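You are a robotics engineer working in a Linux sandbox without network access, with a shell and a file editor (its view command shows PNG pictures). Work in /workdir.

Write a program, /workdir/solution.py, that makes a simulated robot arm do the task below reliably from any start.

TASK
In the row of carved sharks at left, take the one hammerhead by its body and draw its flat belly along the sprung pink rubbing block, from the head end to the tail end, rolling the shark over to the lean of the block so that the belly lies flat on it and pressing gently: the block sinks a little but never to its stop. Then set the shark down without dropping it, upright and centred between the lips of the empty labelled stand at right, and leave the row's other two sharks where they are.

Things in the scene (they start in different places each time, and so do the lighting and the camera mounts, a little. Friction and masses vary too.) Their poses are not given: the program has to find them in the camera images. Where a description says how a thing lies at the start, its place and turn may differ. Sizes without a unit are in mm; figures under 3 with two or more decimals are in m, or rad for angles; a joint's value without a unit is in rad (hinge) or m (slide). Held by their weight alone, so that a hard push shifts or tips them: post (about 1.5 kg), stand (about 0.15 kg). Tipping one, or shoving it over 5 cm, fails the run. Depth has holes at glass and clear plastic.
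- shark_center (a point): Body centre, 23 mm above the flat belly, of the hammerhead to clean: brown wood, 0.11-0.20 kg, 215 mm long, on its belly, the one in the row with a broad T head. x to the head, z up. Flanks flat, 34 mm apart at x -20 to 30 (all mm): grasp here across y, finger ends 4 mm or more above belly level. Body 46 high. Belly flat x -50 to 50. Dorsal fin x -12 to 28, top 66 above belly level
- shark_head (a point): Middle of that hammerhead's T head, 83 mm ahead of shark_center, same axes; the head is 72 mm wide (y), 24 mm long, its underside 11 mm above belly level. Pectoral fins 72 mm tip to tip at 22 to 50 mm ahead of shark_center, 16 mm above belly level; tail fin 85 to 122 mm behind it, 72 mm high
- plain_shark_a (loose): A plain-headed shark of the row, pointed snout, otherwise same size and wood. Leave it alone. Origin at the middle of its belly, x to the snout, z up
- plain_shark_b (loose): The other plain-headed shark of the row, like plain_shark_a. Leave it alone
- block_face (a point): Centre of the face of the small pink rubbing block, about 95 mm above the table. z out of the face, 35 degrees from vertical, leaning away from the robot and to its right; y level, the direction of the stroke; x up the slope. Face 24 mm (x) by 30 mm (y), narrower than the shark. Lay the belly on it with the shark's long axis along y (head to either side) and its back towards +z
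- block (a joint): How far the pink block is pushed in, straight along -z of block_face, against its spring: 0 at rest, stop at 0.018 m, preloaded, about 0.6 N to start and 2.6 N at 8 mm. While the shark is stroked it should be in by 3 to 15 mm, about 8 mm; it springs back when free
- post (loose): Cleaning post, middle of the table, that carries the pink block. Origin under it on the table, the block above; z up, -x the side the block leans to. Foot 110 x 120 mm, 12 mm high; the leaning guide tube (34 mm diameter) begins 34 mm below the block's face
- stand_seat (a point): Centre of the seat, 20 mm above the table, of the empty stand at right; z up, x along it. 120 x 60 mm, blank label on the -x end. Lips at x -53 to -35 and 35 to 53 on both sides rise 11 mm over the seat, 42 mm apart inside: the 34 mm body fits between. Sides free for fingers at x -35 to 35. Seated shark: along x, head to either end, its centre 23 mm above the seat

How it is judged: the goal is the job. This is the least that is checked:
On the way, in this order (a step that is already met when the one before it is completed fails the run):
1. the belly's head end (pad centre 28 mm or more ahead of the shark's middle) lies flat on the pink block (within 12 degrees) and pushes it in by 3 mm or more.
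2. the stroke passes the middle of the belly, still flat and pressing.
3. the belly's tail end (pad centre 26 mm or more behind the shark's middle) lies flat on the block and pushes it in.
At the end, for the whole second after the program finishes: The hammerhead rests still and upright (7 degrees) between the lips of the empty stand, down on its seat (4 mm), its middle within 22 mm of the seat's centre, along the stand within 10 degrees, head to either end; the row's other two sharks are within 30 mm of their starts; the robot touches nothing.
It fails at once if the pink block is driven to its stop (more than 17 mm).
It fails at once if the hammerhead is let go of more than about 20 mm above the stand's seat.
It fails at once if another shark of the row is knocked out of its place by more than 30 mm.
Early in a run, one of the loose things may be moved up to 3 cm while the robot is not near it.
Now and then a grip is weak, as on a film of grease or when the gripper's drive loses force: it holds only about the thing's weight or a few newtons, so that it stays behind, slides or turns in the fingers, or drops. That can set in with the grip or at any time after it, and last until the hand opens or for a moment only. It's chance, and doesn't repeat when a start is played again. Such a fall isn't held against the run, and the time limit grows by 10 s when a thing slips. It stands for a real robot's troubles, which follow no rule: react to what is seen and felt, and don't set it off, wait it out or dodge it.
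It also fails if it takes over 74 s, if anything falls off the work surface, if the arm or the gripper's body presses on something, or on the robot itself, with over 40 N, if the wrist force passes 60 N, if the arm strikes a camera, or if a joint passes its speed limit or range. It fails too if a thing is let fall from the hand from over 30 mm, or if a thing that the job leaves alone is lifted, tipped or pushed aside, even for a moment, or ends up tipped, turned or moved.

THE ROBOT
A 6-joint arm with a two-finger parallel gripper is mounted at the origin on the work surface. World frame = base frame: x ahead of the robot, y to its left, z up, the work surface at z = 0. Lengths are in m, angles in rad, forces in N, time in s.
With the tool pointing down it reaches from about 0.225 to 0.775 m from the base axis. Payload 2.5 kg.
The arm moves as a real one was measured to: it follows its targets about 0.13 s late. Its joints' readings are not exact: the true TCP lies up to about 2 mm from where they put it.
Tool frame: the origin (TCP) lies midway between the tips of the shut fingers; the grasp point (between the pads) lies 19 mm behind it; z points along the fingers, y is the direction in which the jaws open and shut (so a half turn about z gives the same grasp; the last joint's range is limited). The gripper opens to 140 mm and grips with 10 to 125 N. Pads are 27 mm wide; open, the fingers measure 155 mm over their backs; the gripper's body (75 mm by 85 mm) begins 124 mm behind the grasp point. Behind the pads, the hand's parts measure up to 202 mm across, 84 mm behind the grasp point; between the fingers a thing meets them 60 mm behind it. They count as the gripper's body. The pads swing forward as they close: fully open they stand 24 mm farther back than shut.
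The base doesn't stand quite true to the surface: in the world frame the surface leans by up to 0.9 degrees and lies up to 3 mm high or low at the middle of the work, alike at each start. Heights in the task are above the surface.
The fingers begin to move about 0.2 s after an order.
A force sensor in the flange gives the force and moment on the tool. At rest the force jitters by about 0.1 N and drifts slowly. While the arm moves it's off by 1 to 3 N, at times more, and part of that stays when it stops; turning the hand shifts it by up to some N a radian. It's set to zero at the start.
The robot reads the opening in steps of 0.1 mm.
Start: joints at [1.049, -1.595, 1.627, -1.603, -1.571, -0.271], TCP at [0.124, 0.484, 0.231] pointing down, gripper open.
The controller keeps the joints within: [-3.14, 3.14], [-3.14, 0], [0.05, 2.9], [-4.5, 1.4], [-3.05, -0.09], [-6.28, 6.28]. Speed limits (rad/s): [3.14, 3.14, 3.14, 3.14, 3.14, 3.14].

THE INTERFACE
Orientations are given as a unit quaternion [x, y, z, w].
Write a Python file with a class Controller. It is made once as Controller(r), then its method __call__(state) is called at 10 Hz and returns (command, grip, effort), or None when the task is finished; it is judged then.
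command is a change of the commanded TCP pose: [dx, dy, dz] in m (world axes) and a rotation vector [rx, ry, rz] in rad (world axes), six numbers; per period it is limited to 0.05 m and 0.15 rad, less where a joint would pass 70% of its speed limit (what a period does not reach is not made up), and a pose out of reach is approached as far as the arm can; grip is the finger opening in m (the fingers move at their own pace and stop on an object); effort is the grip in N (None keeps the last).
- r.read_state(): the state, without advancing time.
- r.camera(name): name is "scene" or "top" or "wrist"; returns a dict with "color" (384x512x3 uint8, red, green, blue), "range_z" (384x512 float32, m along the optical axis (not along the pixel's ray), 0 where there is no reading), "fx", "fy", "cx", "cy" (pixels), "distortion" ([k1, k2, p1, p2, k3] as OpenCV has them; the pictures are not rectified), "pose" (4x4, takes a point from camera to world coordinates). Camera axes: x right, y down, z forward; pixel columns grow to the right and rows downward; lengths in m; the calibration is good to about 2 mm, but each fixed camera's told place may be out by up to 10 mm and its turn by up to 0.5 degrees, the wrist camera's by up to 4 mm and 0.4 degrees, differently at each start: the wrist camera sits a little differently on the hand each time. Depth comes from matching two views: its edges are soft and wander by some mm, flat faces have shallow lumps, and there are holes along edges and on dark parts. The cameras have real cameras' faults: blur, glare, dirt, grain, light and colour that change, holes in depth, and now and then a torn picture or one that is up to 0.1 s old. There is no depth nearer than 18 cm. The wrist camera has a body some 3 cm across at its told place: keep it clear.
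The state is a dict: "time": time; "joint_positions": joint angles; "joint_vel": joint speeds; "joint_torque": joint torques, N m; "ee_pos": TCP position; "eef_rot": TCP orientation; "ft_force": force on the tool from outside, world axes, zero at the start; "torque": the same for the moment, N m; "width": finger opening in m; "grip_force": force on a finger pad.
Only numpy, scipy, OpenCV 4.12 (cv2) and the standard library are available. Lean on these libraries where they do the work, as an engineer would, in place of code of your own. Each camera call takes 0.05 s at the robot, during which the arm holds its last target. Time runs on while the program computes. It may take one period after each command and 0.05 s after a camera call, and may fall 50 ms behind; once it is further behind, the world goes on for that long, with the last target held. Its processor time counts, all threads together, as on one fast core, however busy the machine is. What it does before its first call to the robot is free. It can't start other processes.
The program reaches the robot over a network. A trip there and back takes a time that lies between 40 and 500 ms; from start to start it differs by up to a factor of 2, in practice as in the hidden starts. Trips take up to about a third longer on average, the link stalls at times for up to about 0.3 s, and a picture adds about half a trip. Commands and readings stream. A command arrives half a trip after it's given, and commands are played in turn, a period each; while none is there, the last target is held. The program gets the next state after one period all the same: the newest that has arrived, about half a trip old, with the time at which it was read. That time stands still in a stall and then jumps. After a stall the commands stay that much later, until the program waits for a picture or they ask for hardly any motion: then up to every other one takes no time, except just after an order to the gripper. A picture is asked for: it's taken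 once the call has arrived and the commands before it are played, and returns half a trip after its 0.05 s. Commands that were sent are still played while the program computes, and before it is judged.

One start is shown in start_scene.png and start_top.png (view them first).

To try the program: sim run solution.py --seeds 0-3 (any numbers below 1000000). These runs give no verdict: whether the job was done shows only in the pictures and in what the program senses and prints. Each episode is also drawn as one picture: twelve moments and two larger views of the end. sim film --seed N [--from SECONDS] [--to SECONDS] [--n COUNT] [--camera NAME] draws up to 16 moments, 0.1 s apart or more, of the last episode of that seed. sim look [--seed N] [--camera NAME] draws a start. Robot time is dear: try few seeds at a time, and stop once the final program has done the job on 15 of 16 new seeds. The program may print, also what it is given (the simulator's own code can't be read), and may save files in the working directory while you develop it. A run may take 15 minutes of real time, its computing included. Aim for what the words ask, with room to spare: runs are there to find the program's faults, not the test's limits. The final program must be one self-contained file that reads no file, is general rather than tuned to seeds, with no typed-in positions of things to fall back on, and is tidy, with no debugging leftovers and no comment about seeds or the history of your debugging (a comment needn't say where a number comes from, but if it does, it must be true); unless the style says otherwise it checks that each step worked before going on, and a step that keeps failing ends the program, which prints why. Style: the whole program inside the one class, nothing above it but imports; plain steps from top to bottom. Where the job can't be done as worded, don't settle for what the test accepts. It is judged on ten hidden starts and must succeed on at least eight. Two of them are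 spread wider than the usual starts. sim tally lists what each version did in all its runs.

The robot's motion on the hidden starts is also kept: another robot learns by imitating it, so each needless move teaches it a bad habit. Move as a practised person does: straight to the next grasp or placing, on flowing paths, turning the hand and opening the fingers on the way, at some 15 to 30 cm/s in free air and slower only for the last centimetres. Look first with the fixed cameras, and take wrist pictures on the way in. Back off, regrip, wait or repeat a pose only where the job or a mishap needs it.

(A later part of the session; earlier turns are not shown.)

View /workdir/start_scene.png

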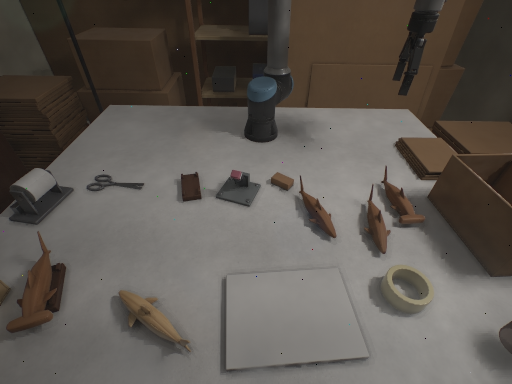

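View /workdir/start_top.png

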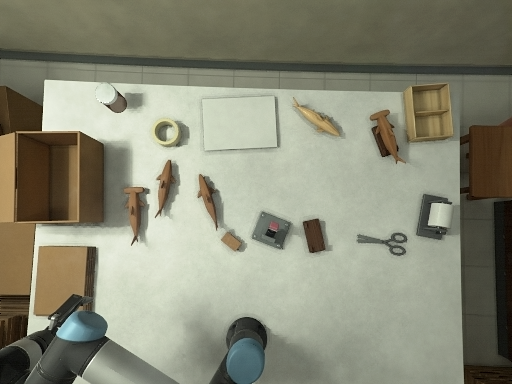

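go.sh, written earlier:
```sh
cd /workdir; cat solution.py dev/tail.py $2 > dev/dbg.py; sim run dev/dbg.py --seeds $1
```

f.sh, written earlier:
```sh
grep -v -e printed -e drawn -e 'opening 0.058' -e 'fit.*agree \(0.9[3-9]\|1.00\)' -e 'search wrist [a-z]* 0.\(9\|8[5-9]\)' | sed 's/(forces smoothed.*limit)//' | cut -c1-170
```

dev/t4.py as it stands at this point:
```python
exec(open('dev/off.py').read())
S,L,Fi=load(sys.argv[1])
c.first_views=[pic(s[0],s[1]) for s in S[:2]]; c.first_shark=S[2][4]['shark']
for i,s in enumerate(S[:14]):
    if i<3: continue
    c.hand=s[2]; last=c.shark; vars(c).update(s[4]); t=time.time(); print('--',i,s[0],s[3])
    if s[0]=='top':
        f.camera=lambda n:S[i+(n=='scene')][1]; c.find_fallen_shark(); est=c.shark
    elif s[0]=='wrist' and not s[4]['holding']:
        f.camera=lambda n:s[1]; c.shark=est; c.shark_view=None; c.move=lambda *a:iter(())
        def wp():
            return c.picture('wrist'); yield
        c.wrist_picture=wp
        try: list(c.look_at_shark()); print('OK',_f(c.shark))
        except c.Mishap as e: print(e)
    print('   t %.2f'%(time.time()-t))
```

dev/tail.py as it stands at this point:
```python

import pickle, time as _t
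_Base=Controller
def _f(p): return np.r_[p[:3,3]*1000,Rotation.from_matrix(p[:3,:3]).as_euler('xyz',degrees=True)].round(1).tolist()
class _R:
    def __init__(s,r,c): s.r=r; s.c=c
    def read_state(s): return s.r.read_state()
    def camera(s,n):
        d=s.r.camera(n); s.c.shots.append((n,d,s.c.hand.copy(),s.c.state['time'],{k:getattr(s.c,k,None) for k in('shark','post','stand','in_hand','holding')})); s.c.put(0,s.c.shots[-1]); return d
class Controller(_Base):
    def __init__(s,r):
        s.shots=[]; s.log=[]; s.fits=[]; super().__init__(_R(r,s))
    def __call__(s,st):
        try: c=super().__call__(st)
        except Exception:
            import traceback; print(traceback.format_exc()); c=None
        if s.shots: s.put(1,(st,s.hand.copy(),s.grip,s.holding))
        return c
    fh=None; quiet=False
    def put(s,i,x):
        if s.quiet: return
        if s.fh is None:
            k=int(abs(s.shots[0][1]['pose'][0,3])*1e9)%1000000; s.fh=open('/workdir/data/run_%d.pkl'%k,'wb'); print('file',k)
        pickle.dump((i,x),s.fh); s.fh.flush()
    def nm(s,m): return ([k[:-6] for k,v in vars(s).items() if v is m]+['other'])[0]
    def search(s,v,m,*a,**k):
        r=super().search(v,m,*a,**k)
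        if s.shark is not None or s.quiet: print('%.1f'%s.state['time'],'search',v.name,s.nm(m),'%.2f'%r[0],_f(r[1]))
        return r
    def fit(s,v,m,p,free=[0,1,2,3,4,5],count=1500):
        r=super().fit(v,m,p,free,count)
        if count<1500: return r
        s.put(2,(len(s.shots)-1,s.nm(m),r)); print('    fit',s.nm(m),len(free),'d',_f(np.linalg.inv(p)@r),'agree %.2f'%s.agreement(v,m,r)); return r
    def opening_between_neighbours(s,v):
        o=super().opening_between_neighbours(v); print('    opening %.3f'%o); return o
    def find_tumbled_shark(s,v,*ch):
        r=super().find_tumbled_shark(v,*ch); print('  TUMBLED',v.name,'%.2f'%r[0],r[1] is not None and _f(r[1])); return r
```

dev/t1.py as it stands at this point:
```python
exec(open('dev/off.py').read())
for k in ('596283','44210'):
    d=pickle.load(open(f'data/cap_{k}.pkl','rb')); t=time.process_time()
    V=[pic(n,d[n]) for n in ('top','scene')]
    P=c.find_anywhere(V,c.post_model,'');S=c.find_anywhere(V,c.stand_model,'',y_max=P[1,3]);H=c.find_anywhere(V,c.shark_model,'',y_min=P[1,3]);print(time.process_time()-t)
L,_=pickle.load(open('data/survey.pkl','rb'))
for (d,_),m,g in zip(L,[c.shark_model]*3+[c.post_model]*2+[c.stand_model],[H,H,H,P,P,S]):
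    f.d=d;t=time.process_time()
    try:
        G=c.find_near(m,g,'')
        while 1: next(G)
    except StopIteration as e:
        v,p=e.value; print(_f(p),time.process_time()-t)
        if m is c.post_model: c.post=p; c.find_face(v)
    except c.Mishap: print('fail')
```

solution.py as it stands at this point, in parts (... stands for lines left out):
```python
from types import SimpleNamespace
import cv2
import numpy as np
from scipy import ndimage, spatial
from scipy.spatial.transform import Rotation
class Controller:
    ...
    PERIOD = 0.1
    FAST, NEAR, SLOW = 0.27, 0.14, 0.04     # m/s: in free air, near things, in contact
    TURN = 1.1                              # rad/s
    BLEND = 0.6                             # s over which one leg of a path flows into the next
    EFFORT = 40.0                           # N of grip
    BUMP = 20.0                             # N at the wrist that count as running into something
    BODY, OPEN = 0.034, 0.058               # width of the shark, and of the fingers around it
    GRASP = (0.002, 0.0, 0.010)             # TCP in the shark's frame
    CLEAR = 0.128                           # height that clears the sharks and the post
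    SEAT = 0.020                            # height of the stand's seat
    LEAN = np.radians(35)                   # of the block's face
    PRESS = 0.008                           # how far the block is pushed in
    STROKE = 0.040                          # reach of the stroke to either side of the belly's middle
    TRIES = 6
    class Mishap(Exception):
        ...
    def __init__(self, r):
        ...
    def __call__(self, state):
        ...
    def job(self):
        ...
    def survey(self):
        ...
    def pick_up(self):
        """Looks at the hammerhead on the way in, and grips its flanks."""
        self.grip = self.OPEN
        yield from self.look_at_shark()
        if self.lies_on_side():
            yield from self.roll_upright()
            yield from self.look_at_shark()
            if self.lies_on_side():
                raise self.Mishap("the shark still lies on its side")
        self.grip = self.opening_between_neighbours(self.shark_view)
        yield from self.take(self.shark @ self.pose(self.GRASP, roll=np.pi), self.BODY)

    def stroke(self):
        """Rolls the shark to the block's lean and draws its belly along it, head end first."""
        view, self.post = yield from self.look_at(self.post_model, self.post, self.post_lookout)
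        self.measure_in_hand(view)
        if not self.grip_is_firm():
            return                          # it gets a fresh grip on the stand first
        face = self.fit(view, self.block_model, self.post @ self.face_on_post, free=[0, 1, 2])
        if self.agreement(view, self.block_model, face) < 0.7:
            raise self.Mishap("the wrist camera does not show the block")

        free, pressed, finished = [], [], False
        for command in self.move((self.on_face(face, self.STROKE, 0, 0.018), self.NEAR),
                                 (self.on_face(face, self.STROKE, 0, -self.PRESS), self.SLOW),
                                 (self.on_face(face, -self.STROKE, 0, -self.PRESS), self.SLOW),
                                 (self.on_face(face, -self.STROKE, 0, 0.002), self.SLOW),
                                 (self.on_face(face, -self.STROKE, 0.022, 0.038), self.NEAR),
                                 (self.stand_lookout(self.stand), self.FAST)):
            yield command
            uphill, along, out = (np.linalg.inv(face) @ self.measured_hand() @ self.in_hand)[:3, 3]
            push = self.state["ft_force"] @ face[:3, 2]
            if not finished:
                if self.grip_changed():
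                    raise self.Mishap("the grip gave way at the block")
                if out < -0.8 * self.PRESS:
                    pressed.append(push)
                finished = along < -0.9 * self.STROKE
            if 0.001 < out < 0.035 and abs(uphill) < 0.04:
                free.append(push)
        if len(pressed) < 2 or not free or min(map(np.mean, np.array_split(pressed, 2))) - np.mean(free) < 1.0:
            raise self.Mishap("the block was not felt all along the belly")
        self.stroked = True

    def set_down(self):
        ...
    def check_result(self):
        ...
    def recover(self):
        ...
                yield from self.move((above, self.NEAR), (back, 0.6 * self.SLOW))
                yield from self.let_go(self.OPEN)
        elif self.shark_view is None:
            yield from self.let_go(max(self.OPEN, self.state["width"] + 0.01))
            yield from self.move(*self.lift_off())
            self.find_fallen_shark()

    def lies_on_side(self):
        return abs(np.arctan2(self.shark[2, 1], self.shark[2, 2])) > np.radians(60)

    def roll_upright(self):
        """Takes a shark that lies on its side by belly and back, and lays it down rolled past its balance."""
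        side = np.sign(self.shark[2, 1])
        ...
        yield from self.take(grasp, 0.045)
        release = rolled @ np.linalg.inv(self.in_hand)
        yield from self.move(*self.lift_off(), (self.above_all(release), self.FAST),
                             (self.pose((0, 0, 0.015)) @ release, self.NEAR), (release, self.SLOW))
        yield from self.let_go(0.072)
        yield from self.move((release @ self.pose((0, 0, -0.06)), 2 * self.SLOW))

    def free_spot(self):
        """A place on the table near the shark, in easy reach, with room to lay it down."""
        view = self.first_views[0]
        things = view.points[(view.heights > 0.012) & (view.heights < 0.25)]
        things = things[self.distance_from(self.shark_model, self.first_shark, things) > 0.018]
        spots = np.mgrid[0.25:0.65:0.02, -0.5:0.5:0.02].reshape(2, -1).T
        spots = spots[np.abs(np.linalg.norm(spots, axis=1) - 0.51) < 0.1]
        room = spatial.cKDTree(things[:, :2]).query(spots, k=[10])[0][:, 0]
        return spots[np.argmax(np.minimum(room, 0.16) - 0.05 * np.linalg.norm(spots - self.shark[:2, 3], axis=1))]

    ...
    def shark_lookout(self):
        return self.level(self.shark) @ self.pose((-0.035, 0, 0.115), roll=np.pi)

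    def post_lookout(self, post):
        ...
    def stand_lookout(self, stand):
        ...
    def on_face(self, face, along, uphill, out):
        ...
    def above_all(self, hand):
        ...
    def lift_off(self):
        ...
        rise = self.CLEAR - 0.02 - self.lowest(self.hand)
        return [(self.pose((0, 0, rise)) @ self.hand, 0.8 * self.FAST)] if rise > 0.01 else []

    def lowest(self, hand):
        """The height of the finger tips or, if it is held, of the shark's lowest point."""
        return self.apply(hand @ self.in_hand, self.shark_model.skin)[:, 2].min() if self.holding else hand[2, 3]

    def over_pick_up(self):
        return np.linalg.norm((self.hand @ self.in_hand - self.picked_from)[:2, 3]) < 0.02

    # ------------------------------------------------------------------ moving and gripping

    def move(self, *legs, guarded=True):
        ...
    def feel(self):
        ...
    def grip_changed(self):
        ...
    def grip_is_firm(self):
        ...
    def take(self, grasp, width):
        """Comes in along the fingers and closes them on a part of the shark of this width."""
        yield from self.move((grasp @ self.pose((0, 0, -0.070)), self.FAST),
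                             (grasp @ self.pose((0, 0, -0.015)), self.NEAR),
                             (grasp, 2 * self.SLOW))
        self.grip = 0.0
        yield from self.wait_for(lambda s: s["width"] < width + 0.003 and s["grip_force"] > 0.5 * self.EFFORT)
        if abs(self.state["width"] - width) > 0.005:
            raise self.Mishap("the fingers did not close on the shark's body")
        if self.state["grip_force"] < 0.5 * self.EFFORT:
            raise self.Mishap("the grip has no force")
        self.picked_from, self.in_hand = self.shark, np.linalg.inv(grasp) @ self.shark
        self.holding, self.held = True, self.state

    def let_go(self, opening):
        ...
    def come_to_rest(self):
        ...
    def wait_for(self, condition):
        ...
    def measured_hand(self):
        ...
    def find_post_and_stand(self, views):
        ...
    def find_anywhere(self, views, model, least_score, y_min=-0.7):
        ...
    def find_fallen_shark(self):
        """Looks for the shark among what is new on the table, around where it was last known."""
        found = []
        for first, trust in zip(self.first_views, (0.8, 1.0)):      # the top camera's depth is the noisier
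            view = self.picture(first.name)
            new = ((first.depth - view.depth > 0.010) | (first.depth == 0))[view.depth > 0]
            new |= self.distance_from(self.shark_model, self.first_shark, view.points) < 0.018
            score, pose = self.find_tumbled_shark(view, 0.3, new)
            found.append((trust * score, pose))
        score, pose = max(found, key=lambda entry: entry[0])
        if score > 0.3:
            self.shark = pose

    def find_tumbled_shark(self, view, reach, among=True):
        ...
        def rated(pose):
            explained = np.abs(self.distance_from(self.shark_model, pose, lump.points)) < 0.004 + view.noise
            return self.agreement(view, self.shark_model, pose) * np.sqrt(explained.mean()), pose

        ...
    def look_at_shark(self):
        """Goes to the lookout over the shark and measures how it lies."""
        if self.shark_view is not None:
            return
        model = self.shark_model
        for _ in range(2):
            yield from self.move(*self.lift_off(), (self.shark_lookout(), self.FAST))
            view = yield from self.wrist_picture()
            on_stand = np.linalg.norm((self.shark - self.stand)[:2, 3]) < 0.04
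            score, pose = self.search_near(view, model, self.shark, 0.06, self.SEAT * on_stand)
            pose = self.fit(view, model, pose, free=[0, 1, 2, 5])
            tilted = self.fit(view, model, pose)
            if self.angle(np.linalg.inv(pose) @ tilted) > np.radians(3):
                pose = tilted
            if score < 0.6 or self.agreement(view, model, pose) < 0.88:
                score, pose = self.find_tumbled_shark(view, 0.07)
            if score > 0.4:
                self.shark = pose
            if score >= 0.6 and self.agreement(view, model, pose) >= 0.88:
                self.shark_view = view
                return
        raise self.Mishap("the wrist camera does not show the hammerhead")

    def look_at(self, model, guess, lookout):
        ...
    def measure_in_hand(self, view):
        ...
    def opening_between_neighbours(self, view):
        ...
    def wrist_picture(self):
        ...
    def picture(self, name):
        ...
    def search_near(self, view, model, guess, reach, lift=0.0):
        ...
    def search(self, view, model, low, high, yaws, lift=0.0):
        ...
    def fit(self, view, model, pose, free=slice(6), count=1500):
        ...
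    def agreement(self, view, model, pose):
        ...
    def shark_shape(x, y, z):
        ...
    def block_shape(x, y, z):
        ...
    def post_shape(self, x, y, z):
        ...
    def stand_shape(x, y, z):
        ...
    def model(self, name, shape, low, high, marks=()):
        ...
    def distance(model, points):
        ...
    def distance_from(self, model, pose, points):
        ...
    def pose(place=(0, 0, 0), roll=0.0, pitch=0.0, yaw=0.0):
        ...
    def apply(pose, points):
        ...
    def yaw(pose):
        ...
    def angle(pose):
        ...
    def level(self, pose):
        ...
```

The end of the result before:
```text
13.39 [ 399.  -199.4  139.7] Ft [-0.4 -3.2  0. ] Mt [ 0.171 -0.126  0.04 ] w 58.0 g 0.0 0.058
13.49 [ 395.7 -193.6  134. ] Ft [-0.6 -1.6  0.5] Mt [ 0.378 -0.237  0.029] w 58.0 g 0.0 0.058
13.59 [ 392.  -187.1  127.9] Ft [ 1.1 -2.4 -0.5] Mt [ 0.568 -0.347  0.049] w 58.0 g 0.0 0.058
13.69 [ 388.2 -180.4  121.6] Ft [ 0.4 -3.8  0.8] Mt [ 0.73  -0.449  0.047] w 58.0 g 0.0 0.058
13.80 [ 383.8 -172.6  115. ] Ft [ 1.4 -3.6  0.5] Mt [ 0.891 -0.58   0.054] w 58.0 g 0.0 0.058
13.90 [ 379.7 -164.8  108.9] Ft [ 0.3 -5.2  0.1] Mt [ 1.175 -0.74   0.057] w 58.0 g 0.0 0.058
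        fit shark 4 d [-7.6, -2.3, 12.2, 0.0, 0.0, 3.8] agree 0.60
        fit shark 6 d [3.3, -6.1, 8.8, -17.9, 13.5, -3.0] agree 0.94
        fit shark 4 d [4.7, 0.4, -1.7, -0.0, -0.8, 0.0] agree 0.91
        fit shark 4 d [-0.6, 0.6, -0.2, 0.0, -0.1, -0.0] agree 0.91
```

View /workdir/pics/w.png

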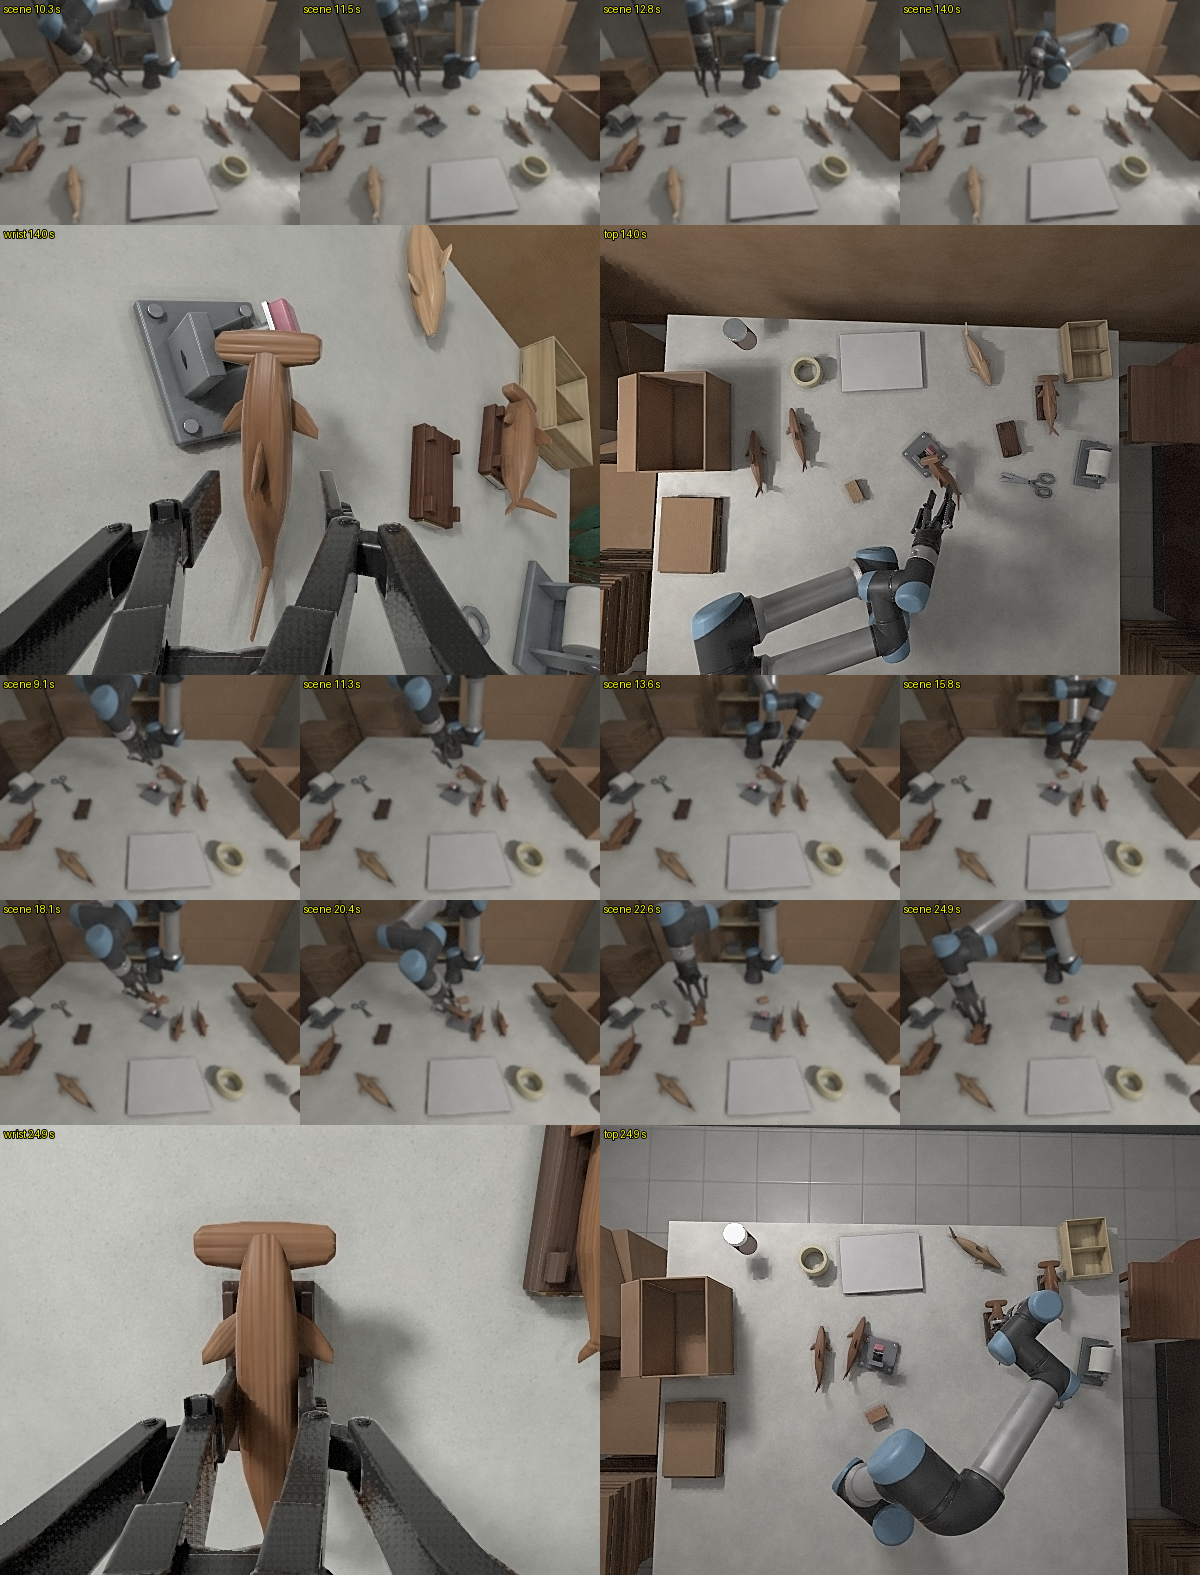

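```bash
cd /workdir; python3 - <<'E'
s=open('solution.py').read()
def rep(a,b):
    global s
    assert a in s,a
    s=s.replace(a,b)
def between(a,b,new):
    global s
    i=s.index(a); j=s.index(b,i); s=s[:i]+new+s[j:]
between("        if self.lies_on_side():","\n    def stroke",'''        for rolls_left in (2, 1, 0):
            grasp = self.shark @ self.pose(self.GRASP, roll=np.pi)
            if self.can_reach(grasp):
                break
            if not rolls_left:
                raise self.Mishap("the fallen shark still does not lie on its belly")
            yield from self.roll_over()
            yield from self.look_at_shark()
        self.grip = self.opening_between_neighbours(self.shark_view)
        yield from self.take(grasp, self.BODY)
''')
between("    def lies_on_side","    def free_spot",'''    def roll_over(self):
        """Rolls a fallen shark from its side past its balance onto its belly, or from its back onto its side."""
        side = np.sign(self.shark[2, 1])
        by_belly_and_back = (self.pose((-0.030, -side * 0.008, 0.023), roll=side * np.pi / 2), 0.045, 50)
        by_flanks_from_below = (self.pose((0, 0, 0.034)), self.BODY, 124)
        for grasp, width, roll in (by_belly_and_back, by_flanks_from_below):
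            if self.can_reach(self.shark @ grasp):
                break
        else:
            raise self.Mishap("the fallen shark lies so that the hand cannot take it")
        spot = self.free_spot()
        rolled = self.pose(roll=side * np.radians(roll))
        height = self.shark_view.table @ (*spot, 1) + 0.004 - self.apply(rolled, self.shark_model.skin)[:, 2].min()
        for turn in np.radians((0, 30, -30, 60, -60, 90, -90)):
            release = self.pose((*spot, height), yaw=self.yaw(self.shark) + turn) @ rolled @ grasp
            if self.can_reach(release):
                break
        self.grip = width + 0.026
        yield from self.take(self.shark @ grasp, width)
        yield from self.move(*self.lift_off(), (self.above_all(release), self.FAST),
                             (self.pose((0, 0, 0.015)) @ release, self.NEAR), (release, self.SLOW))
        yield from self.let_go(width + 0.026)
        yield from self.move((release @ self.pose((0, 0, -0.06)), 2 * self.SLOW))

''')
rep('''    def over_pick_up''','''    def can_reach(self, hand):
        """Whether a low hand stays off the table and, if it leans, leaves the arm neither folded nor stretched."""
        wrist = self.apply(hand, np.array([0, 0, -0.35]))
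        return hand[2, 2] < -0.98 or (hand[2, 2] < -0.53 and 0.29 < np.linalg.norm(wrist[:2]) < 0.80)

    def over_pick_up''')
between("            tilted = self.fit(view, model, pose)","                score, pose = self.find_tumbled",'''            tilt = self.angle(np.linalg.inv(pose) @ self.fit(view, model, pose))
            if score < 0.6 or tilt > np.radians(3) or self.agreement(view, model, pose) < 0.92:
''')
open('solution.py','w').write(s)
E
sed -i 's/if count<1500: return r/if count<400: return r/' dev/tail.py; OMP_NUM_THREADS=1 python3 dev/t4.py data/drop12.pkl | tail -22; sed -i 's/if count<400: return r/if count<1500: return r/' dev/tail.py
cat > dev/t5.py <<'E'
exec(open('dev/off.py').read())
for k in (833338,989464):
    S,L,_=load(k); r=[(np.linalg.norm(c.apply(h,np.array([0,0,-.35]))[:2]),st['joint_positions'][2]) for st,h,_,_ in L]; print(np.min(r,0),np.max(r,0))
E
python3 dev/t5.py
```

```text
-- 5 scene 9.725
   t 0.00
-- 6 wrist 12.2
0.0 search wrist shark 0.76 [315.4, 113.9, 3.4, -0.5, -0.1, 47.2]
    fit shark 4 d [-7.6, -2.3, 12.2, 0.0, 0.0, 3.8] agree 0.60
    fit shark 6 d [3.3, -6.1, 8.8, -17.9, 13.5, -3.0] agree 0.94
    fit shark 6 d [6.6, -5.7, 1.3, -20.6, -0.8, 0.4] agree 0.73
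    fit shark 6 d [-0.6, -1.8, 0.1, -5.6, 0.2, -0.0] agree 0.76
    fit shark 6 d [0.2, -0.6, -0.4, -1.1, -0.5, 0.0] agree 0.95
    fit shark 6 d [-0.0, -0.1, 0.3, -0.1, 0.3, -0.1] agree 0.95
    fit shark 6 d [-0.4, 0.1, 0.0, 0.5, -0.1, 0.5] agree 0.98
    fit shark 6 d [-0.4, -0.1, -0.0, -0.3, 0.0, 0.0] agree 0.98
    fit shark 6 d [0.2, -0.0, 0.1, -0.1, 0.1, 0.1] agree 0.95
    fit shark 6 d [0.4, 0.1, -0.1, -0.1, -0.0, -0.3] agree 0.97
    fit shark 6 d [0.4, 0.1, -0.1, -0.1, -0.0, -0.3] agree 0.97
  TUMBLED wrist 0.94 [315.4, 123.2, 66.1, 161.9, 14.8, 47.4]
OK [315.4, 123.2, 66.1, 161.9, 14.8, 47.4]
   t 0.57
-- 7 wrist 16.8917
   t 0.00
-- 8 wrist 22.875
   t 0.00
[0.19372403 1.04478   ] [0.75789055 2.707656  ]
[0.1328037 1.280364 ] [0.64576772 2.738652  ]
```

```bash
cd /workdir; sed -i 's/0.29 < np.linalg.norm(wrist/0.19 < np.linalg.norm(wrist/' solution.py; sh dev/go.sh 8 dev/drop.py | sh dev/f.sh; sh dev/go.sh 12 dev/drop.py | sh dev/f.sh
```

```text
seed 8: ran (39.05 s, 2.13 s of it while the program computed)
  peaks : {'wrist_N': 5.17, 'joint_speed': 0.4}
    file 989464
    At 8.9 s: the shark slipped out of the fingers.
      TUMBLED top 0.80 [363.5, -208.1, 35.2, 133.4, -40.8, 56.9]
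      TUMBLED scene 0.90 [432.2, -183.7, 36.5, -52.7, -27.9, 43.3]
    12.2 search wrist shark 0.18 [377.2, -198.7, 3.2, -0.9, 0.1, 43.3]
        fit shark 4 d [10.8, -1.1, 13.0, 0.0, 0.0, -6.7] agree 0.14
      TUMBLED wrist 0.91 [430.4, -180.4, 45.7, -50.3, -26.9, 44.1]
    At 24.7 s: the grip gave way on lifting.
        fit block 3 d [-1.1, -0.1, 0.4, -0.0, 0.0, 0.0] agree 0.89
        PRESS [2.39 2.35 2.58 2.25]
    Done: the hammerhead is stroked and on its stand.
1 run
seed 12: ran (49.09 s, 2.63 s of it while the program computed)
  peaks : {'wrist_N': 4.75, 'joint_speed': 0.4}
    file 637365
    At 9.1 s: the shark slipped out of the fingers.
      TUMBLED top 0.84 [321.2, 120.3, 60.8, 163.6, 14.0, 48.3]
      TUMBLED scene 0.86 [320.9, 115.8, 51.7, 161.5, 13.3, 46.6]
    12.6 search wrist shark 0.67 [320.9, 105.8, 3.5, -0.5, -0.1, 46.6]
        fit shark 4 d [-7.0, -3.3, 11.9, 0.0, 0.0, 4.1] agree 0.61
      TUMBLED wrist 0.96 [321.5, 114.2, 66.2, 162.1, 14.7, 47.3]
    22.5 search wrist shark 0.50 [194.9, 339.9, 1.6, -0.3, -0.2, 41.3]
        fit shark 4 d [-2.4, -11.6, 11.7, 0.0, 0.0, 12.7] agree 0.32
      TUMBLED wrist 0.97 [229.7, 407.9, 29.5, 89.7, -12.3, 52.4]
        PRESS [2.66 3.04 2.37 2.49]
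    Done: the hammerhead is stroked and on its stand.
1 run
```

```bash
cd /workdir; python3 - <<'E'
s=open('solution.py').read()
def rep(a,b):
    global s
    assert a in s,a
    s=s.replace(a,b)
rep('''            explained = np.abs(self.distance_from(self.shark_model, pose, lump.points)) < 0.004 + view.noise
''','''            local = self.apply(np.linalg.inv(pose), lump.points)
            explained = np.abs(self.distance(self.shark_model, local)) < 0.004 + view.noise
            on_hammer = explained & (local[:, 0] > 0.07) & (np.abs(local[:, 1]) > 0.026)
            if view.name == "wrist" and on_hammer.sum() < 20:
                return 0.0, pose
''')
rep('''        yield from self.wait_for(lambda s: s["width"] < width + 0.003 and s["grip_force"] > 0.5 * self.EFFORT)
''','''        yield from self.wait_for(lambda s: s["width"] < width + 0.003 or s["grip_force"] > 1)
        touched = self.state["time"]
        while self.state["grip_force"] < 0.95 * self.EFFORT and self.state["time"] < touched + 0.25:
            yield np.zeros(6)
''')
rep("(-0.035, 0, 0.115)","(-0.035, 0, 0.122)")
open('solution.py','w').write(s)
E
cat > dev/t6.py <<'E'
exec(open('dev/off.py').read())
L,_=pickle.load(open('data/survey.pkl','rb'))
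c.post=c.pose((.444,-.015,.002),yaw=2.3); c.stand=c.pose((.59,-.34,0))
for i in (0,1):
  for p in ((.51,.183,0),(.432,.364,0)):
    v=pic('wrist',L[i][0]); c.state=L[i][1]; c.hand=c.measured_hand(); c.shark=c.pose(p); s,q=c.find_tumbled_shark(v,.07); print(p,c.agreement(v,c.shark_model,q))
E
python3 dev/t6.py; for d in drop1 drop12; do python3 dev/t4.py data/$d.pkl | grep -e OK -e 'not show'; done; cat solution.py
```

```text
  TUMBLED wrist 0.00 [520.9, 166.8, 10.6, -47.7, 1.9, 17.8]
(0.51, 0.183, 0) 0.6859623733719248
  TUMBLED wrist 0.99 [432.1, 364.2, 0.8, -0.0, -0.1, 10.1]
(0.432, 0.364, 0) 0.9880546075085325
  TUMBLED wrist 0.00 [510.1, 182.6, 3.2, 0.5, -0.1, 18.4]
(0.51, 0.183, 0) 0.8829787234042553
  TUMBLED wrist 0.96 [432.1, 361.8, 1.7, 0.2, -0.4, 10.6]
(0.432, 0.364, 0) 0.9627766599597586
OK [435.2, -177.8, 45.8, -50.3, -27.3, 44.0]
OK [435.3, -177.6, 45.8, -50.2, -27.4, 44.1]
OK [437.2, -182.6, 46.2, -52.3, -27.2, 48.1]
OK [437.7, -182.1, 46.5, -52.1, -26.7, 48.1]
OK [315.4, 123.2, 66.1, 161.9, 14.8, 47.4]
from types import SimpleNamespace

import cv2
import numpy as np
from scipy import ndimage, spatial
from scipy.spatial.transform import Rotation


class Controller:
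    """Takes the hammerhead, strokes its belly along the pink block and seats it on the stand.

    Poses are 4x4 matrices. The shark's frame lies at the middle of its belly, the post's and the
    stand's on the table. Things are found by fitting solid models to depth pictures. The held shark
    and its target are measured in the same wrist picture, so the camera mount's error cancels.
    """

    PERIOD = 0.1
    FAST, NEAR, SLOW = 0.27, 0.14, 0.04     # m/s: in free air, near things, in contact
    TURN = 1.1                              # rad/s
    BLEND = 0.6                             # s over which one leg of a path flows into the next
    EFFORT = 40.0                           # N of grip
    BUMP = 20.0                             # N at the wrist that count as running into something
    BODY, OPEN = 0.034, 0.058               # width of the shark, and of the fingers around it
    GRASP = (0.002, 0.0, 0.010)             # TCP in the shark's frame
    CLEAR = 0.128                           # height that clears the sharks and the post
    SEAT = 0.020                            # height of the stand's seat
    LEAN = np.radians(35)                   # of the block's face
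    PRESS = 0.008                           # how far the block is pushed in
    STROKE = 0.040                          # reach of the stroke to either side of the belly's middle
    TRIES = 6

    class Mishap(Exception):
        """A step did not work."""

    def __init__(self, r):
        cv2.setNumThreads(1)
        self.r = r
        self.face_on_post = self.pose((0, 0, 0.095), pitch=-self.LEAN)
        self.shark_model = self.model("hammerhead", self.shark_shape, (-125, -38, 0), (97, 38, 74),
                                      marks=[(83, 26), (83, -26)])
        self.post_model = self.model("post", self.post_shape, (-36, -61, 0), (76, 61, 104))
        self.block_model = self.model("block", self.block_shape, (-13, -16, -17), (13, 16, 1))
        self.stand_model = self.model("empty stand", self.stand_shape, (-61, -31, 0), (61, 31, 32))
        self.rays = {}
        self.shark = self.post = self.stand = None          # latest known poses
        self.first_views = self.first_shark = None          # the table, and the shark's pose, at the start
        self.shark_view = None                              # picture of the shark from where the hand is now
        self.picked_from = self.in_hand = self.held = None  # shark's pose before and in the grip; gripper's state
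        self.holding = self.stroked = False
        self.steps = self.job()

    def __call__(self, state):
        self.state = state
        command = next(self.steps, None)
        return None if command is None else (command, self.grip, self.EFFORT)

    # ------------------------------------------------------------------ the job

    def job(self):
        """The steps in order. Each yields one motion command a period, or raises a Mishap."""
        self.hand = self.measured_hand()
        self.grip = self.state["width"]
        for _ in range(self.TRIES):
            try:
                if self.shark is None:
                    self.survey()
                else:
                    yield from self.recover()
                if not self.holding:
                    yield from self.pick_up()
                if not self.stroked and self.grip_is_firm():
                    yield from self.stroke()
                yield from self.set_down()
                yield from self.check_result()
                print("Done: the hammerhead is stroked and on its stand.")
                return
            except self.Mishap as mishap:
                print(f"At {self.state['time']:.1f} s: {mishap}.")
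        print(f"Giving up: {self.TRIES} tries failed for the reasons above.")

    def survey(self):
        """Finds the post, the stand and the row's hammerhead with the fixed cameras."""
        self.first_views = views = [self.picture("top"), self.picture("scene")]
        self.find_post_and_stand(views)
        if self.post is None or self.stand is None:
            raise self.Mishap("the fixed cameras do not show the post and the empty stand")
        self.shark = self.first_shark = self.find_anywhere(views, self.shark_model, 0.55, y_min=self.post[1, 3])
        if self.shark is None:
            raise self.Mishap("the fixed cameras show no hammerhead in the row")

    def pick_up(self):
        """Looks at the hammerhead on the way in, and grips its flanks."""
        self.grip = self.OPEN
        yield from self.look_at_shark()
        for rolls_left in (2, 1, 0):
            grasp = self.shark @ self.pose(self.GRASP, roll=np.pi)
            if self.can_reach(grasp):
                break
            if not rolls_left:
                raise self.Mishap("the fallen shark still does not lie on its belly")
            yield from self.roll_over()
            yield from self.look_at_shark()
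        self.grip = self.opening_between_neighbours(self.shark_view)
        yield from self.take(grasp, self.BODY)

    def stroke(self):
        """Rolls the shark to the block's lean and draws its belly along it, head end first."""
        view, self.post = yield from self.look_at(self.post_model, self.post, self.post_lookout)
        self.measure_in_hand(view)
        if not self.grip_is_firm():
            return                          # it gets a fresh grip on the stand first
        face = self.fit(view, self.block_model, self.post @ self.face_on_post, free=[0, 1, 2])
        if self.agreement(view, self.block_model, face) < 0.7:
            raise self.Mishap("the wrist camera does not show the block")

        free, pressed, finished = [], [], False
        for command in self.move((self.on_face(face, self.STROKE, 0, 0.018), self.NEAR),
                                 (self.on_face(face, self.STROKE, 0, -self.PRESS), self.SLOW),
                                 (self.on_face(face, -self.STROKE, 0, -self.PRESS), self.SLOW),
                                 (self.on_face(face, -self.STROKE, 0, 0.002), self.SLOW),
                                 (self.on_face(face, -self.STROKE, 0.022, 0.038), self.NEAR),
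                                 (self.stand_lookout(self.stand), self.FAST)):
            yield command
            uphill, along, out = (np.linalg.inv(face) @ self.measured_hand() @ self.in_hand)[:3, 3]
            push = self.state["ft_force"] @ face[:3, 2]
            if not finished:
                if self.grip_changed():
                    raise self.Mishap("the grip gave way at the block")
                if out < -0.8 * self.PRESS:
                    pressed.append(push)
                finished = along < -0.9 * self.STROKE
            if 0.001 < out < 0.035 and abs(uphill) < 0.04:
                free.append(push)
        if len(pressed) < 2 or not free or min(map(np.mean, np.array_split(pressed, 2))) - np.mean(free) < 1.0:
            raise self.Mishap("the block was not felt all along the belly")
        self.stroked = True

    def set_down(self):
        """Lowers the shark between the stand's lips and lets go."""
        view, self.stand = yield from self.look_at(self.stand_model, self.stand, self.stand_lookout)
        gave_way_after_stroke = self.grip_changed()
        if self.measure_in_hand(view) and not gave_way_after_stroke:
            self.stroked = False            # it may have moved while it lay on the block
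        seated = self.stand @ self.pose((0, 0, self.SEAT + 0.0008)) @ np.linalg.inv(self.in_hand)
        for command in self.move((self.pose((0, 0, 0.090)) @ seated, self.FAST),
                                 (self.pose((0, 0, 0.016)) @ seated, self.NEAR),
                                 (seated, 0.6 * self.SLOW)):
            yield command
            if self.grip_changed() and self.hand[2, 3] > seated[2, 3] + 0.001:
                raise self.Mishap("the grip gave way over the stand")
        yield from self.let_go(self.OPEN)

    def check_result(self):
        """Draws the hand back and looks at how the shark sits."""
        yield from self.look_at_shark()
        seated = np.linalg.inv(self.stand @ self.pose((0, 0, self.SEAT))) @ self.shark
        if np.any(np.abs(seated[:3, 3]) > (0.015, 0.007, 0.0035)) or self.angle(seated) > np.radians(6):
            raise self.Mishap("the shark is not down between the stand's lips")
        if not self.stroked:
            raise self.Mishap("the grip was not firm, so the stroke is still to be done with a fresh one")

    # ------------------------------------------------------------------ after a mishap

    def recover(self):
        """Gets the hand clear, finds out where the shark is, and puts it back if barely lifted."""
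        if np.linalg.norm(self.state["ft_force"]) > 0.6 * self.BUMP:
            yield from self.move((self.measured_hand() @ self.pose((0, 0, -0.02)), self.NEAR), guarded=False)
        yield from self.come_to_rest()
        if self.holding and self.state["width"] > 0.002:
            self.measure_in_hand((yield from self.wrist_picture()))
            if self.over_pick_up() and not self.stroked and not self.grip_is_firm():
                back = self.pose((0, 0, 0.001)) @ self.picked_from @ np.linalg.inv(self.in_hand)
                above = self.pose((0, 0, np.clip(self.hand[2, 3] - back[2, 3], 0, 0.016))) @ back
                yield from self.move((above, self.NEAR), (back, 0.6 * self.SLOW))
                yield from self.let_go(self.OPEN)
        elif self.shark_view is None:
            yield from self.let_go(max(self.OPEN, self.state["width"] + 0.01))
            yield from self.move(*self.lift_off())
            self.find_fallen_shark()

    def roll_over(self):
        """Rolls a fallen shark from its side past its balance onto its belly, or from its back onto its side."""
        side = np.sign(self.shark[2, 1])
        by_belly_and_back = (self.pose((-0.030, -side * 0.008, 0.023), roll=side * np.pi / 2), 0.045, 50)
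        by_flanks_from_below = (self.pose((0, 0, 0.034)), self.BODY, 124)
        for grasp, width, roll in (by_belly_and_back, by_flanks_from_below):
            if self.can_reach(self.shark @ grasp):
                break
        else:
            raise self.Mishap("the fallen shark lies so that the hand cannot take it")
        spot = self.free_spot()
        rolled = self.pose(roll=side * np.radians(roll))
        height = self.shark_view.table @ (*spot, 1) + 0.004 - self.apply(rolled, self.shark_model.skin)[:, 2].min()
        for turn in np.radians((0, 30, -30, 60, -60, 90, -90)):
            release = self.pose((*spot, height), yaw=self.yaw(self.shark) + turn) @ rolled @ grasp
            if self.can_reach(release):
                break
        self.grip = width + 0.026
        yield from self.take(self.shark @ grasp, width)
        yield from self.move(*self.lift_off(), (self.above_all(release), self.FAST),
                             (self.pose((0, 0, 0.015)) @ release, self.NEAR), (release, self.SLOW))
        yield from self.let_go(width + 0.026)
        yield from self.move((release @ self.pose((0, 0, -0.06)), 2 * self.SLOW))

    def free_spot(self):
        """A place on the table near the shark, in easy reach, with room to lay it down."""
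        view = self.first_views[0]
        things = view.points[(view.heights > 0.012) & (view.heights < 0.25)]
        things = things[self.distance_from(self.shark_model, self.first_shark, things) > 0.018]
        spots = np.mgrid[0.25:0.65:0.02, -0.5:0.5:0.02].reshape(2, -1).T
        spots = spots[np.abs(np.linalg.norm(spots, axis=1) - 0.51) < 0.1]
        room = spatial.cKDTree(things[:, :2]).query(spots, k=[10])[0][:, 0]
        return spots[np.argmax(np.minimum(room, 0.16) - 0.05 * np.linalg.norm(spots - self.shark[:2, 3], axis=1))]

    # ------------------------------------------------------------------ hand poses

    def shark_lookout(self):
        return self.level(self.shark) @ self.pose((-0.035, 0, 0.122), roll=np.pi)

    def post_lookout(self, post):
        """On the way down to the block, which is seen beside the held shark."""
        return self.above_all(self.on_face(post @ self.face_on_post, self.STROKE, 0.072, 0.048))

    def stand_lookout(self, stand):
        """Short of the stand, which is seen beside the held shark."""
        return self.above_all(stand @ self.pose((-0.015, 0.090, 0), roll=np.pi))

    def on_face(self, face, along, uphill, out):
        """Puts the belly's point `along` ahead of its middle at (uphill, 0, out) from the face."""
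        return face @ self.pose((uphill, along, out), yaw=-np.pi / 2) @ np.linalg.inv(self.in_hand)

    def above_all(self, hand):
        """The pose, raised if need be until the held shark clears what stands on the table."""
        return self.pose((0, 0, max(self.CLEAR - self.lowest(hand), 0))) @ hand

    def lift_off(self):
        """The leg that takes a low hand straight up before it travels, if it needs one."""
        rise = self.CLEAR - 0.02 - self.lowest(self.hand)
        return [(self.pose((0, 0, rise)) @ self.hand, 0.8 * self.FAST)] if rise > 0.01 else []

    def lowest(self, hand):
        """The height of the finger tips or, if it is held, of the shark's lowest point."""
        return self.apply(hand @ self.in_hand, self.shark_model.skin)[:, 2].min() if self.holding else hand[2, 3]

    def can_reach(self, hand):
        """Whether a low hand stays off the table and, if it leans, leaves the arm neither folded nor stretched."""
        wrist = self.apply(hand, np.array([0, 0, -0.35]))
        return hand[2, 2] < -0.98 or (hand[2, 2] < -0.53 and 0.19 < np.linalg.norm(wrist[:2]) < 0.80)

    def over_pick_up(self):
        return np.linalg.norm((self.hand @ self.in_hand - self.picked_from)[:2, 3]) < 0.02

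    # ------------------------------------------------------------------ moving and gripping

    def move(self, *legs, guarded=True):
        """Runs through the legs, each (pose, speed), on one path with rounded corners."""
        if not legs:
            return
        poses = np.array([self.hand] + [pose for pose, _ in legs])
        shifts = np.diff(poses[:, :3, 3], axis=0)
        attitudes = Rotation.from_matrix(poses[:, :3, :3])
        turns = (attitudes[1:] * attitudes[:-1].inv()).as_rotvec()
< truncated lines 276-431 >
...ld from self.wrist_picture()
            on_stand = np.linalg.norm((self.shark - self.stand)[:2, 3]) < 0.04
            score, pose = self.search_near(view, model, self.shark, 0.06, self.SEAT * on_stand)
            pose = self.fit(view, model, pose, free=[0, 1, 2, 5])
            tilt = self.angle(np.linalg.inv(pose) @ self.fit(view, model, pose))
            if score < 0.6 or tilt > np.radians(3) or self.agreement(view, model, pose) < 0.92:
                score, pose = self.find_tumbled_shark(view, 0.07)
            if score > 0.4:
                self.shark = pose
            if score >= 0.6 and self.agreement(view, model, pose) >= 0.88:
                self.shark_view = view
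                return
        raise self.Mishap("the wrist camera does not show the hammerhead")

    def look_at(self, model, guess, lookout):
        """Carries the shark to a thing's lookout and measures the thing; returns (view, pose)."""
        for _ in range(3):
            for command in self.move(*self.lift_off(), (lookout(guess), self.FAST)):
                yield command
                if self.grip_changed() and self.over_pick_up():
                    raise self.Mishap("the grip gave way on lifting")
            view = yield from self.wrist_picture()
            score, pose = self.search_near(view, model, guess, 0.06)
            pose = self.fit(view, model, pose, free=[0, 1, 2, 5])
            if score > 0.5 and self.agreement(view, model, pose) > 0.8:
                under_shark = (guess - pose)[:3, 3] @ self.hand[:3, 1]
                if under_shark < 0.03:
                    return view, pose
                guess = pose
        self.find_post_and_stand([self.picture("top"), self.picture("scene")])
        raise self.Mishap(f"the wrist camera does not show the {model.name}")

    def measure_in_hand(self, view):
        """Measures the shark in the hand anew, and tells whether it has slid or turned there."""
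        model, before = self.shark_model, self.hand @ self.in_hand
        now = self.fit(view, model, before, free=[0, 1, 2, 4])
        if self.agreement(view, model, now) < 0.9:
            pads = self.pose((0, 0, 0.025))
            starts = [before @ self.pose((0, 0, -sunk)) @ pads @ self.pose(pitch=pitch) @ np.linalg.inv(pads)
                      for sunk in (0, 0.02, 0.04) for pitch in np.radians((-20, 0, 20, 40, 60))]
            fits = [now] + [self.fit(view, model, start, free=[0, 1, 2, 4]) for start in starts]
            now = max(fits, key=lambda pose: self.agreement(view, model, pose))
            if self.agreement(view, model, now) < 0.7:
                raise self.Mishap("the wrist camera does not show the shark in the hand")
        change = np.linalg.inv(before) @ now
        turned, slid = np.degrees(self.angle(change)), np.hypot(0.5 * change[0, 3], change[2, 3])
        if turned < 1.5 and slid < 0.002 and not self.grip_changed():
            now = before @ self.pose((0, change[1, 3], 0))      # only the camera's sideways error shows
        self.in_hand, self.held = np.linalg.inv(self.hand) @ now, self.state
        return turned > 3 or slid > 0.003

    def opening_between_neighbours(self, view):
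        """The opening that leaves a finger as much room to the shark as to whatever lies beside it."""
        x, y, z = self.apply(np.linalg.inv(self.shark), view.points).T
        beside = np.sort(np.abs(y[(np.abs(x) < 0.017) & (np.abs(y) > 0.027) & (z > 0.008) & (z < 0.075)]))
        room = beside[15] if len(beside) > 15 else np.inf
        return float(np.clip(room + self.BODY / 2 - 0.008, 0.046, self.OPEN))

    # ------------------------------------------------------------------ pictures and model fitting

    def wrist_picture(self):
        """A wrist picture, taken once the arm has come to rest."""
        yield np.zeros(6)
        yield from self.come_to_rest()
        view = self.picture("wrist")
        self.state = self.r.read_state()
        if np.linalg.norm(self.state["ee_pos"] - self.hand[:3, 3]) > 0.001 and np.abs(self.state["joint_vel"]).max() < 0.01:
            self.hand = self.measured_hand()
        self.feel()
        return view

    def picture(self, name):
        """A depth picture as world points, with their heights over the table seen in it."""
        shot = self.r.camera(name)
        depth = shot["range_z"]
        matrix = np.array([[shot["fx"], 0, shot["cx"]], [0, shot["fy"], shot["cy"]], [0, 0, 1]])
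        distortion, camera = np.asarray(shot["distortion"], float), np.asarray(shot["pose"])
        if name not in self.rays:
            pixels = np.indices(depth.shape, np.float32)[::-1].reshape(2, -1).T
            flat = cv2.undistortPoints(pixels[:, None].copy(), matrix, distortion)
            self.rays[name] = np.dstack([flat.reshape(*depth.shape, 2), np.ones(depth.shape)])
        valid = depth > 0
        points = self.apply(camera, self.rays[name][valid] * depth[valid][:, None])
        low = points[::11]
        low = low[(np.abs(low[:, 2]) < 0.04) & (low[:, 0] > 0.15) & (np.hypot(low[:, 0], low[:, 1]) < 0.85)]
        if len(low) < 200:
            raise self.Mishap(f"the {name} camera does not see the table")
        terms = np.c_[low[:, :2], np.ones(len(low))]
        table = np.array([0, 0, np.percentile(low[:, 2], 40)])
        for band in (0.010, 0.007, 0.005, 0.005, 0.004):
            on = np.abs(terms @ table - low[:, 2]) < band
            table = np.linalg.lstsq(terms[on], low[on, 2], rcond=None)[0]
        heights = points[:, 2] - points[:, :2] @ table[:2] - table[2]
        return SimpleNamespace(name=name, depth=depth, matrix=matrix, distortion=distortion, camera=camera,
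                               points=points, heights=heights, table=table,
                               noise=0.0012 if name == "wrist" else 0.003)

    def search_near(self, view, model, guess, reach, lift=0.0):
        yaws = self.yaw(guess) + np.radians(np.arange(-30, 31, 6))
        return self.search(view, model, guess[:2, 3] - reach, guess[:2, 3] + reach, yaws, lift)

    def search(self, view, model, low, high, yaws, lift=0.0):
        """Slides the model's relief over the table's between two corners; the best (score, pose)."""
        cell = 0.005
        half = int(model.radius / cell) + 4
        corner = np.asarray(low) - half * cell
        size = np.ceil((np.asarray(high) - low) / cell).astype(int) + 2 * half + 1
        cells = np.rint((view.points[:, :2] - corner) / cell).astype(int)
        keep = np.all((cells >= 0) & (cells < size), axis=1) & (view.heights < 0.108)
        index = np.ravel_multi_index(cells[keep].T, size)
        count = np.bincount(index, minlength=size.prod()).reshape(size)
        total = np.bincount(index, np.maximum(view.heights[keep] - lift, 0), size.prod()).reshape(size)
        relief, seen = np.float32(total / np.maximum(count, 1)), np.float32(count > 0)
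        bare = 1 - cv2.blur(np.clip(relief / 0.01 - 1, 0, 1), (3, 3)) / (cv2.blur(seen, (3, 3)) + 0.01)

        fine = np.zeros((3 * (2 * half + 1),) * 2, np.float32)
        spots = np.rint(3 * model.shell[:, :2] / cell).astype(int) + 3 * half + 1
        np.maximum.at(fine, tuple(spots.T), np.float32(model.shell[:, 2]))
        shape = cv2.resize(fine, (2 * half + 1,) * 2, interpolation=cv2.INTER_AREA)

        best = (-np.inf, None, None)
        for yaw in yaws:
            turned = cv2.warpAffine(shape, cv2.getRotationMatrix2D((half, half), np.degrees(yaw), 1), shape.shape)
            window = cv2.dilate(np.float32(turned > 0.002), np.ones((5, 5)))
            # Comparing the roots of heights lets low parts, such as the T head, count as well.
            shared = cv2.matchTemplate(np.sqrt(relief), np.sqrt(turned), cv2.TM_CCORR)
            actual = cv2.matchTemplate(relief, window, cv2.TM_CCORR)
            wanted = cv2.matchTemplate(seen, turned, cv2.TM_CCORR)
            scores = (2 * shared - actual) / (0.85 * wanted + 0.15 * turned.sum())
            marks = np.rint(model.marks @ self.pose(yaw=yaw)[:2, :2].T / cell).astype(int) + half
            if len(marks):
                scores -= 0.4 * np.max([bare[i:, j:][:len(scores), :scores.shape[1]] for i, j in marks], axis=0)
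            spot = np.unravel_index(scores.argmax(), scores.shape)
            if scores[spot] > best[0]:
                best = (scores[spot], low + cell * np.array(spot), yaw)
        score, (x, y), yaw = best
        ground = self.pose((x, y, view.table @ (x, y, 1) + lift), roll=view.table[1], pitch=-view.table[0])
        return score, ground @ self.pose(yaw=yaw)

    def fit(self, view, model, pose, free=slice(6), count=1500):
        """Refines a pose along its free axes (0-2 shifts, 3-5 turns).

        Each sight line has to end on the model's surface or, at the soft edges of the depth
        picture, to graze it: either way its least signed distance from the model is zero.
        """
        points = view.points[view.heights > 0.005]
        points = points[self.distance_from(model, pose, points) < 0.015]
        if len(points) < 30:
            return pose
        points = points[::1 + len(points) // count]
        back = view.camera[:3, 3] - points
        back /= np.linalg.norm(back, axis=1, keepdims=True)
        lines = points[:, None] + back[:, None] * np.linspace(0, 0.024, 9)[:, None]
        for scale in view.noise * np.array([8, 6, 4, 3, 2, 2, 1, 1, 1, 1, 1, 1]):
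            local = self.apply(np.linalg.inv(pose), lines)
            gaps = self.distance(model, local)
            nearest, gap = local[np.arange(len(local)), gaps.argmin(axis=1)], gaps.min(axis=1)
            probes = 0.001 * np.eye(3)
            normal = (self.distance(model, nearest[:, None] + probes)
                      - self.distance(model, nearest[:, None] - probes)) / 0.002
            jacobian = np.c_[normal, np.cross(nearest, normal)][:, free]
            weight = 1 / (1 + (gap / (2 * scale)) ** 2)
            step = np.zeros(6)
            step[free] = np.linalg.lstsq(jacobian * weight[:, None], gap * weight, rcond=1e-3)[0]
            pose = pose @ self.pose(step[:3], *step[3:])
        return pose

    def agreement(self, view, model, pose):
        """The share of the model's unhidden surface at which the picture shows a surface."""
        to_camera = np.linalg.inv(view.camera) @ pose
        points, normals = self.apply(to_camera, model.skin), model.normals @ to_camera[:3, :3].T
        points = points[np.sum(points * normals, axis=1) < -0.5 * np.linalg.norm(points, axis=1)]
        pixels = cv2.projectPoints(points, np.zeros(3), np.zeros(3), view.matrix, view.distortion)[0][:, 0]
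        depth = ndimage.map_coordinates(view.depth, pixels.T[::-1], order=0)
        beyond = (depth - points[:, 2])[depth > 0] / (3.5 * view.noise)
        return np.sum(np.abs(beyond) < 1) / max(np.sum(beyond > -1), 0.15 * len(points))

    # ------------------------------------------------------------------ shapes, in mm

    @staticmethod
    def shark_shape(x, y, z):
        stations = (-88, -70, -50, -35, -20, 30, 50, 72, 85)
        top = np.interp(x, stations, (28, 32.5, 39.5, 43.5, 46, 46, 43.2, 35, 32))
        bottom = np.interp(x, stations, (18, 9, 0, 0, 0, 0, 0, 9, 11))
        side = np.interp(x, stations, (3.5, 7, 11, 14.5, 17, 17, 15, 13, 12))
        y = np.abs(y)
        body = (x > -88) & (x < 85) & ((y / side) ** 3 + np.abs((2 * z - top - bottom) / (top - bottom)) ** 3 < 1)
        head = ((x - 83) / 12) ** 4 + (y / 36) ** 6 + ((z - 21.6) / 10.6) ** 4 < 1
        pectorals = (z > 16) & (z < 21) & (y < 36) & (x > 29 - 0.2 * y) & (x < np.interp(y, (15, 30, 37), (50, 37, 21)))
        dorsal = (x > -12) & (z > 40) & (z < np.interp(x, (-8, 28, 30), (66, 46, 0)))
        tail = (z > 20) & (z < 72) & (x < np.interp(z, (28, 72), (-86, -113))) & (x > np.interp(z, (28, 72), (-105, -122)))
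        return body | head | pectorals | ((dorsal | tail) & (y < 2.5))

    @staticmethod
    def block_shape(x, y, z):
        return (np.abs(x) < 12) & (np.abs(y) < 15) & (z > -16) & (z < 0)

    def post_shape(self, x, y, z):
        uphill = x * np.cos(self.LEAN) + (z - 95) * np.sin(self.LEAN)
        out = (z - 95) * np.cos(self.LEAN) - x * np.sin(self.LEAN)
        foot = (np.abs(x - 20) < 55) & (np.abs(y) < 60) & (z < 12)
        bracket = (np.abs(x - 52) < 8) & (np.abs(y) < 25) & (z < 59)
        tube = (np.hypot(uphill, y) < 17) & (out < -34) & (out > -80)
        return ((foot | bracket | tube) & (z > 0)) | self.block_shape(uphill, y, out)

    @staticmethod
    def stand_shape(x, y, z):
        x, y = np.abs(x), np.abs(y)
        lips = (x > 35) & (x < 53) & (y > 21) & (z < 31)
        return (x < 60) & (y < 30) & (z > 0) & ((z < 20) | lips)

    def model(self, name, shape, low, high, marks=()):
        """A shape as a 1 mm grid of signed distances and as surface points (all, and a sample), in m.

        Marks are spots, seen from above, that tell it from its look-alikes.
        """
        low, high = np.array(low) - 19.5, np.array(high) + 19.5
        solid = shape(*np.meshgrid(*map(np.arange, low, high + 1), indexing="ij", sparse=True))
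        field = np.where(solid, 0.5 - ndimage.distance_transform_edt(solid), ndimage.distance_transform_edt(~solid) - 0.5)
        field = ndimage.gaussian_filter(field, 0.7)
        shell = np.argwhere(solid & ~ndimage.binary_erosion(solid))
        skin = shell[::7]
        normals = np.stack([slope[tuple(skin.T)] for slope in np.gradient(field)], axis=1)
        normals /= np.linalg.norm(normals, axis=1, keepdims=True) + 1e-9
        shell, skin = (shell + low) / 1000, (skin + low) / 1000
        return SimpleNamespace(name=name, field=field / 1000, low=low / 1000,
                               shell=shell, skin=skin, normals=normals, marks=np.reshape(marks, (-1, 2)) / 1000,
                               radius=np.hypot(shell[:, 0], shell[:, 1]).max())

    @staticmethod
    def distance(model, points):
        return ndimage.map_coordinates(model.field, np.moveaxis((points - model.low) * 1000, -1, 0), order=1, mode="nearest")

    def distance_from(self, model, pose, points):
        """Signed distances of world points from a posed model; they level off beyond 19 mm."""
        return self.distance(model, self.apply(np.linalg.inv(pose), points))

    # ------------------------------------------------------------------ poses

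    @staticmethod
    def pose(place=(0, 0, 0), roll=0.0, pitch=0.0, yaw=0.0):
        pose = np.eye(4)
        pose[:3, :3] = Rotation.from_euler("xyz", (roll, pitch, yaw)).as_matrix()
        pose[:3, 3] = place
        return pose

    @staticmethod
    def apply(pose, points):
        return points @ pose[:3, :3].T + pose[:3, 3]

    @staticmethod
    def yaw(pose):
        return np.arctan2(pose[1, 0], pose[0, 0])

    @staticmethod
    def angle(pose):
        return Rotation.from_matrix(pose[:3, :3]).magnitude()

    def level(self, pose):
        return self.pose(pose[:3, 3], yaw=self.yaw(pose))
```

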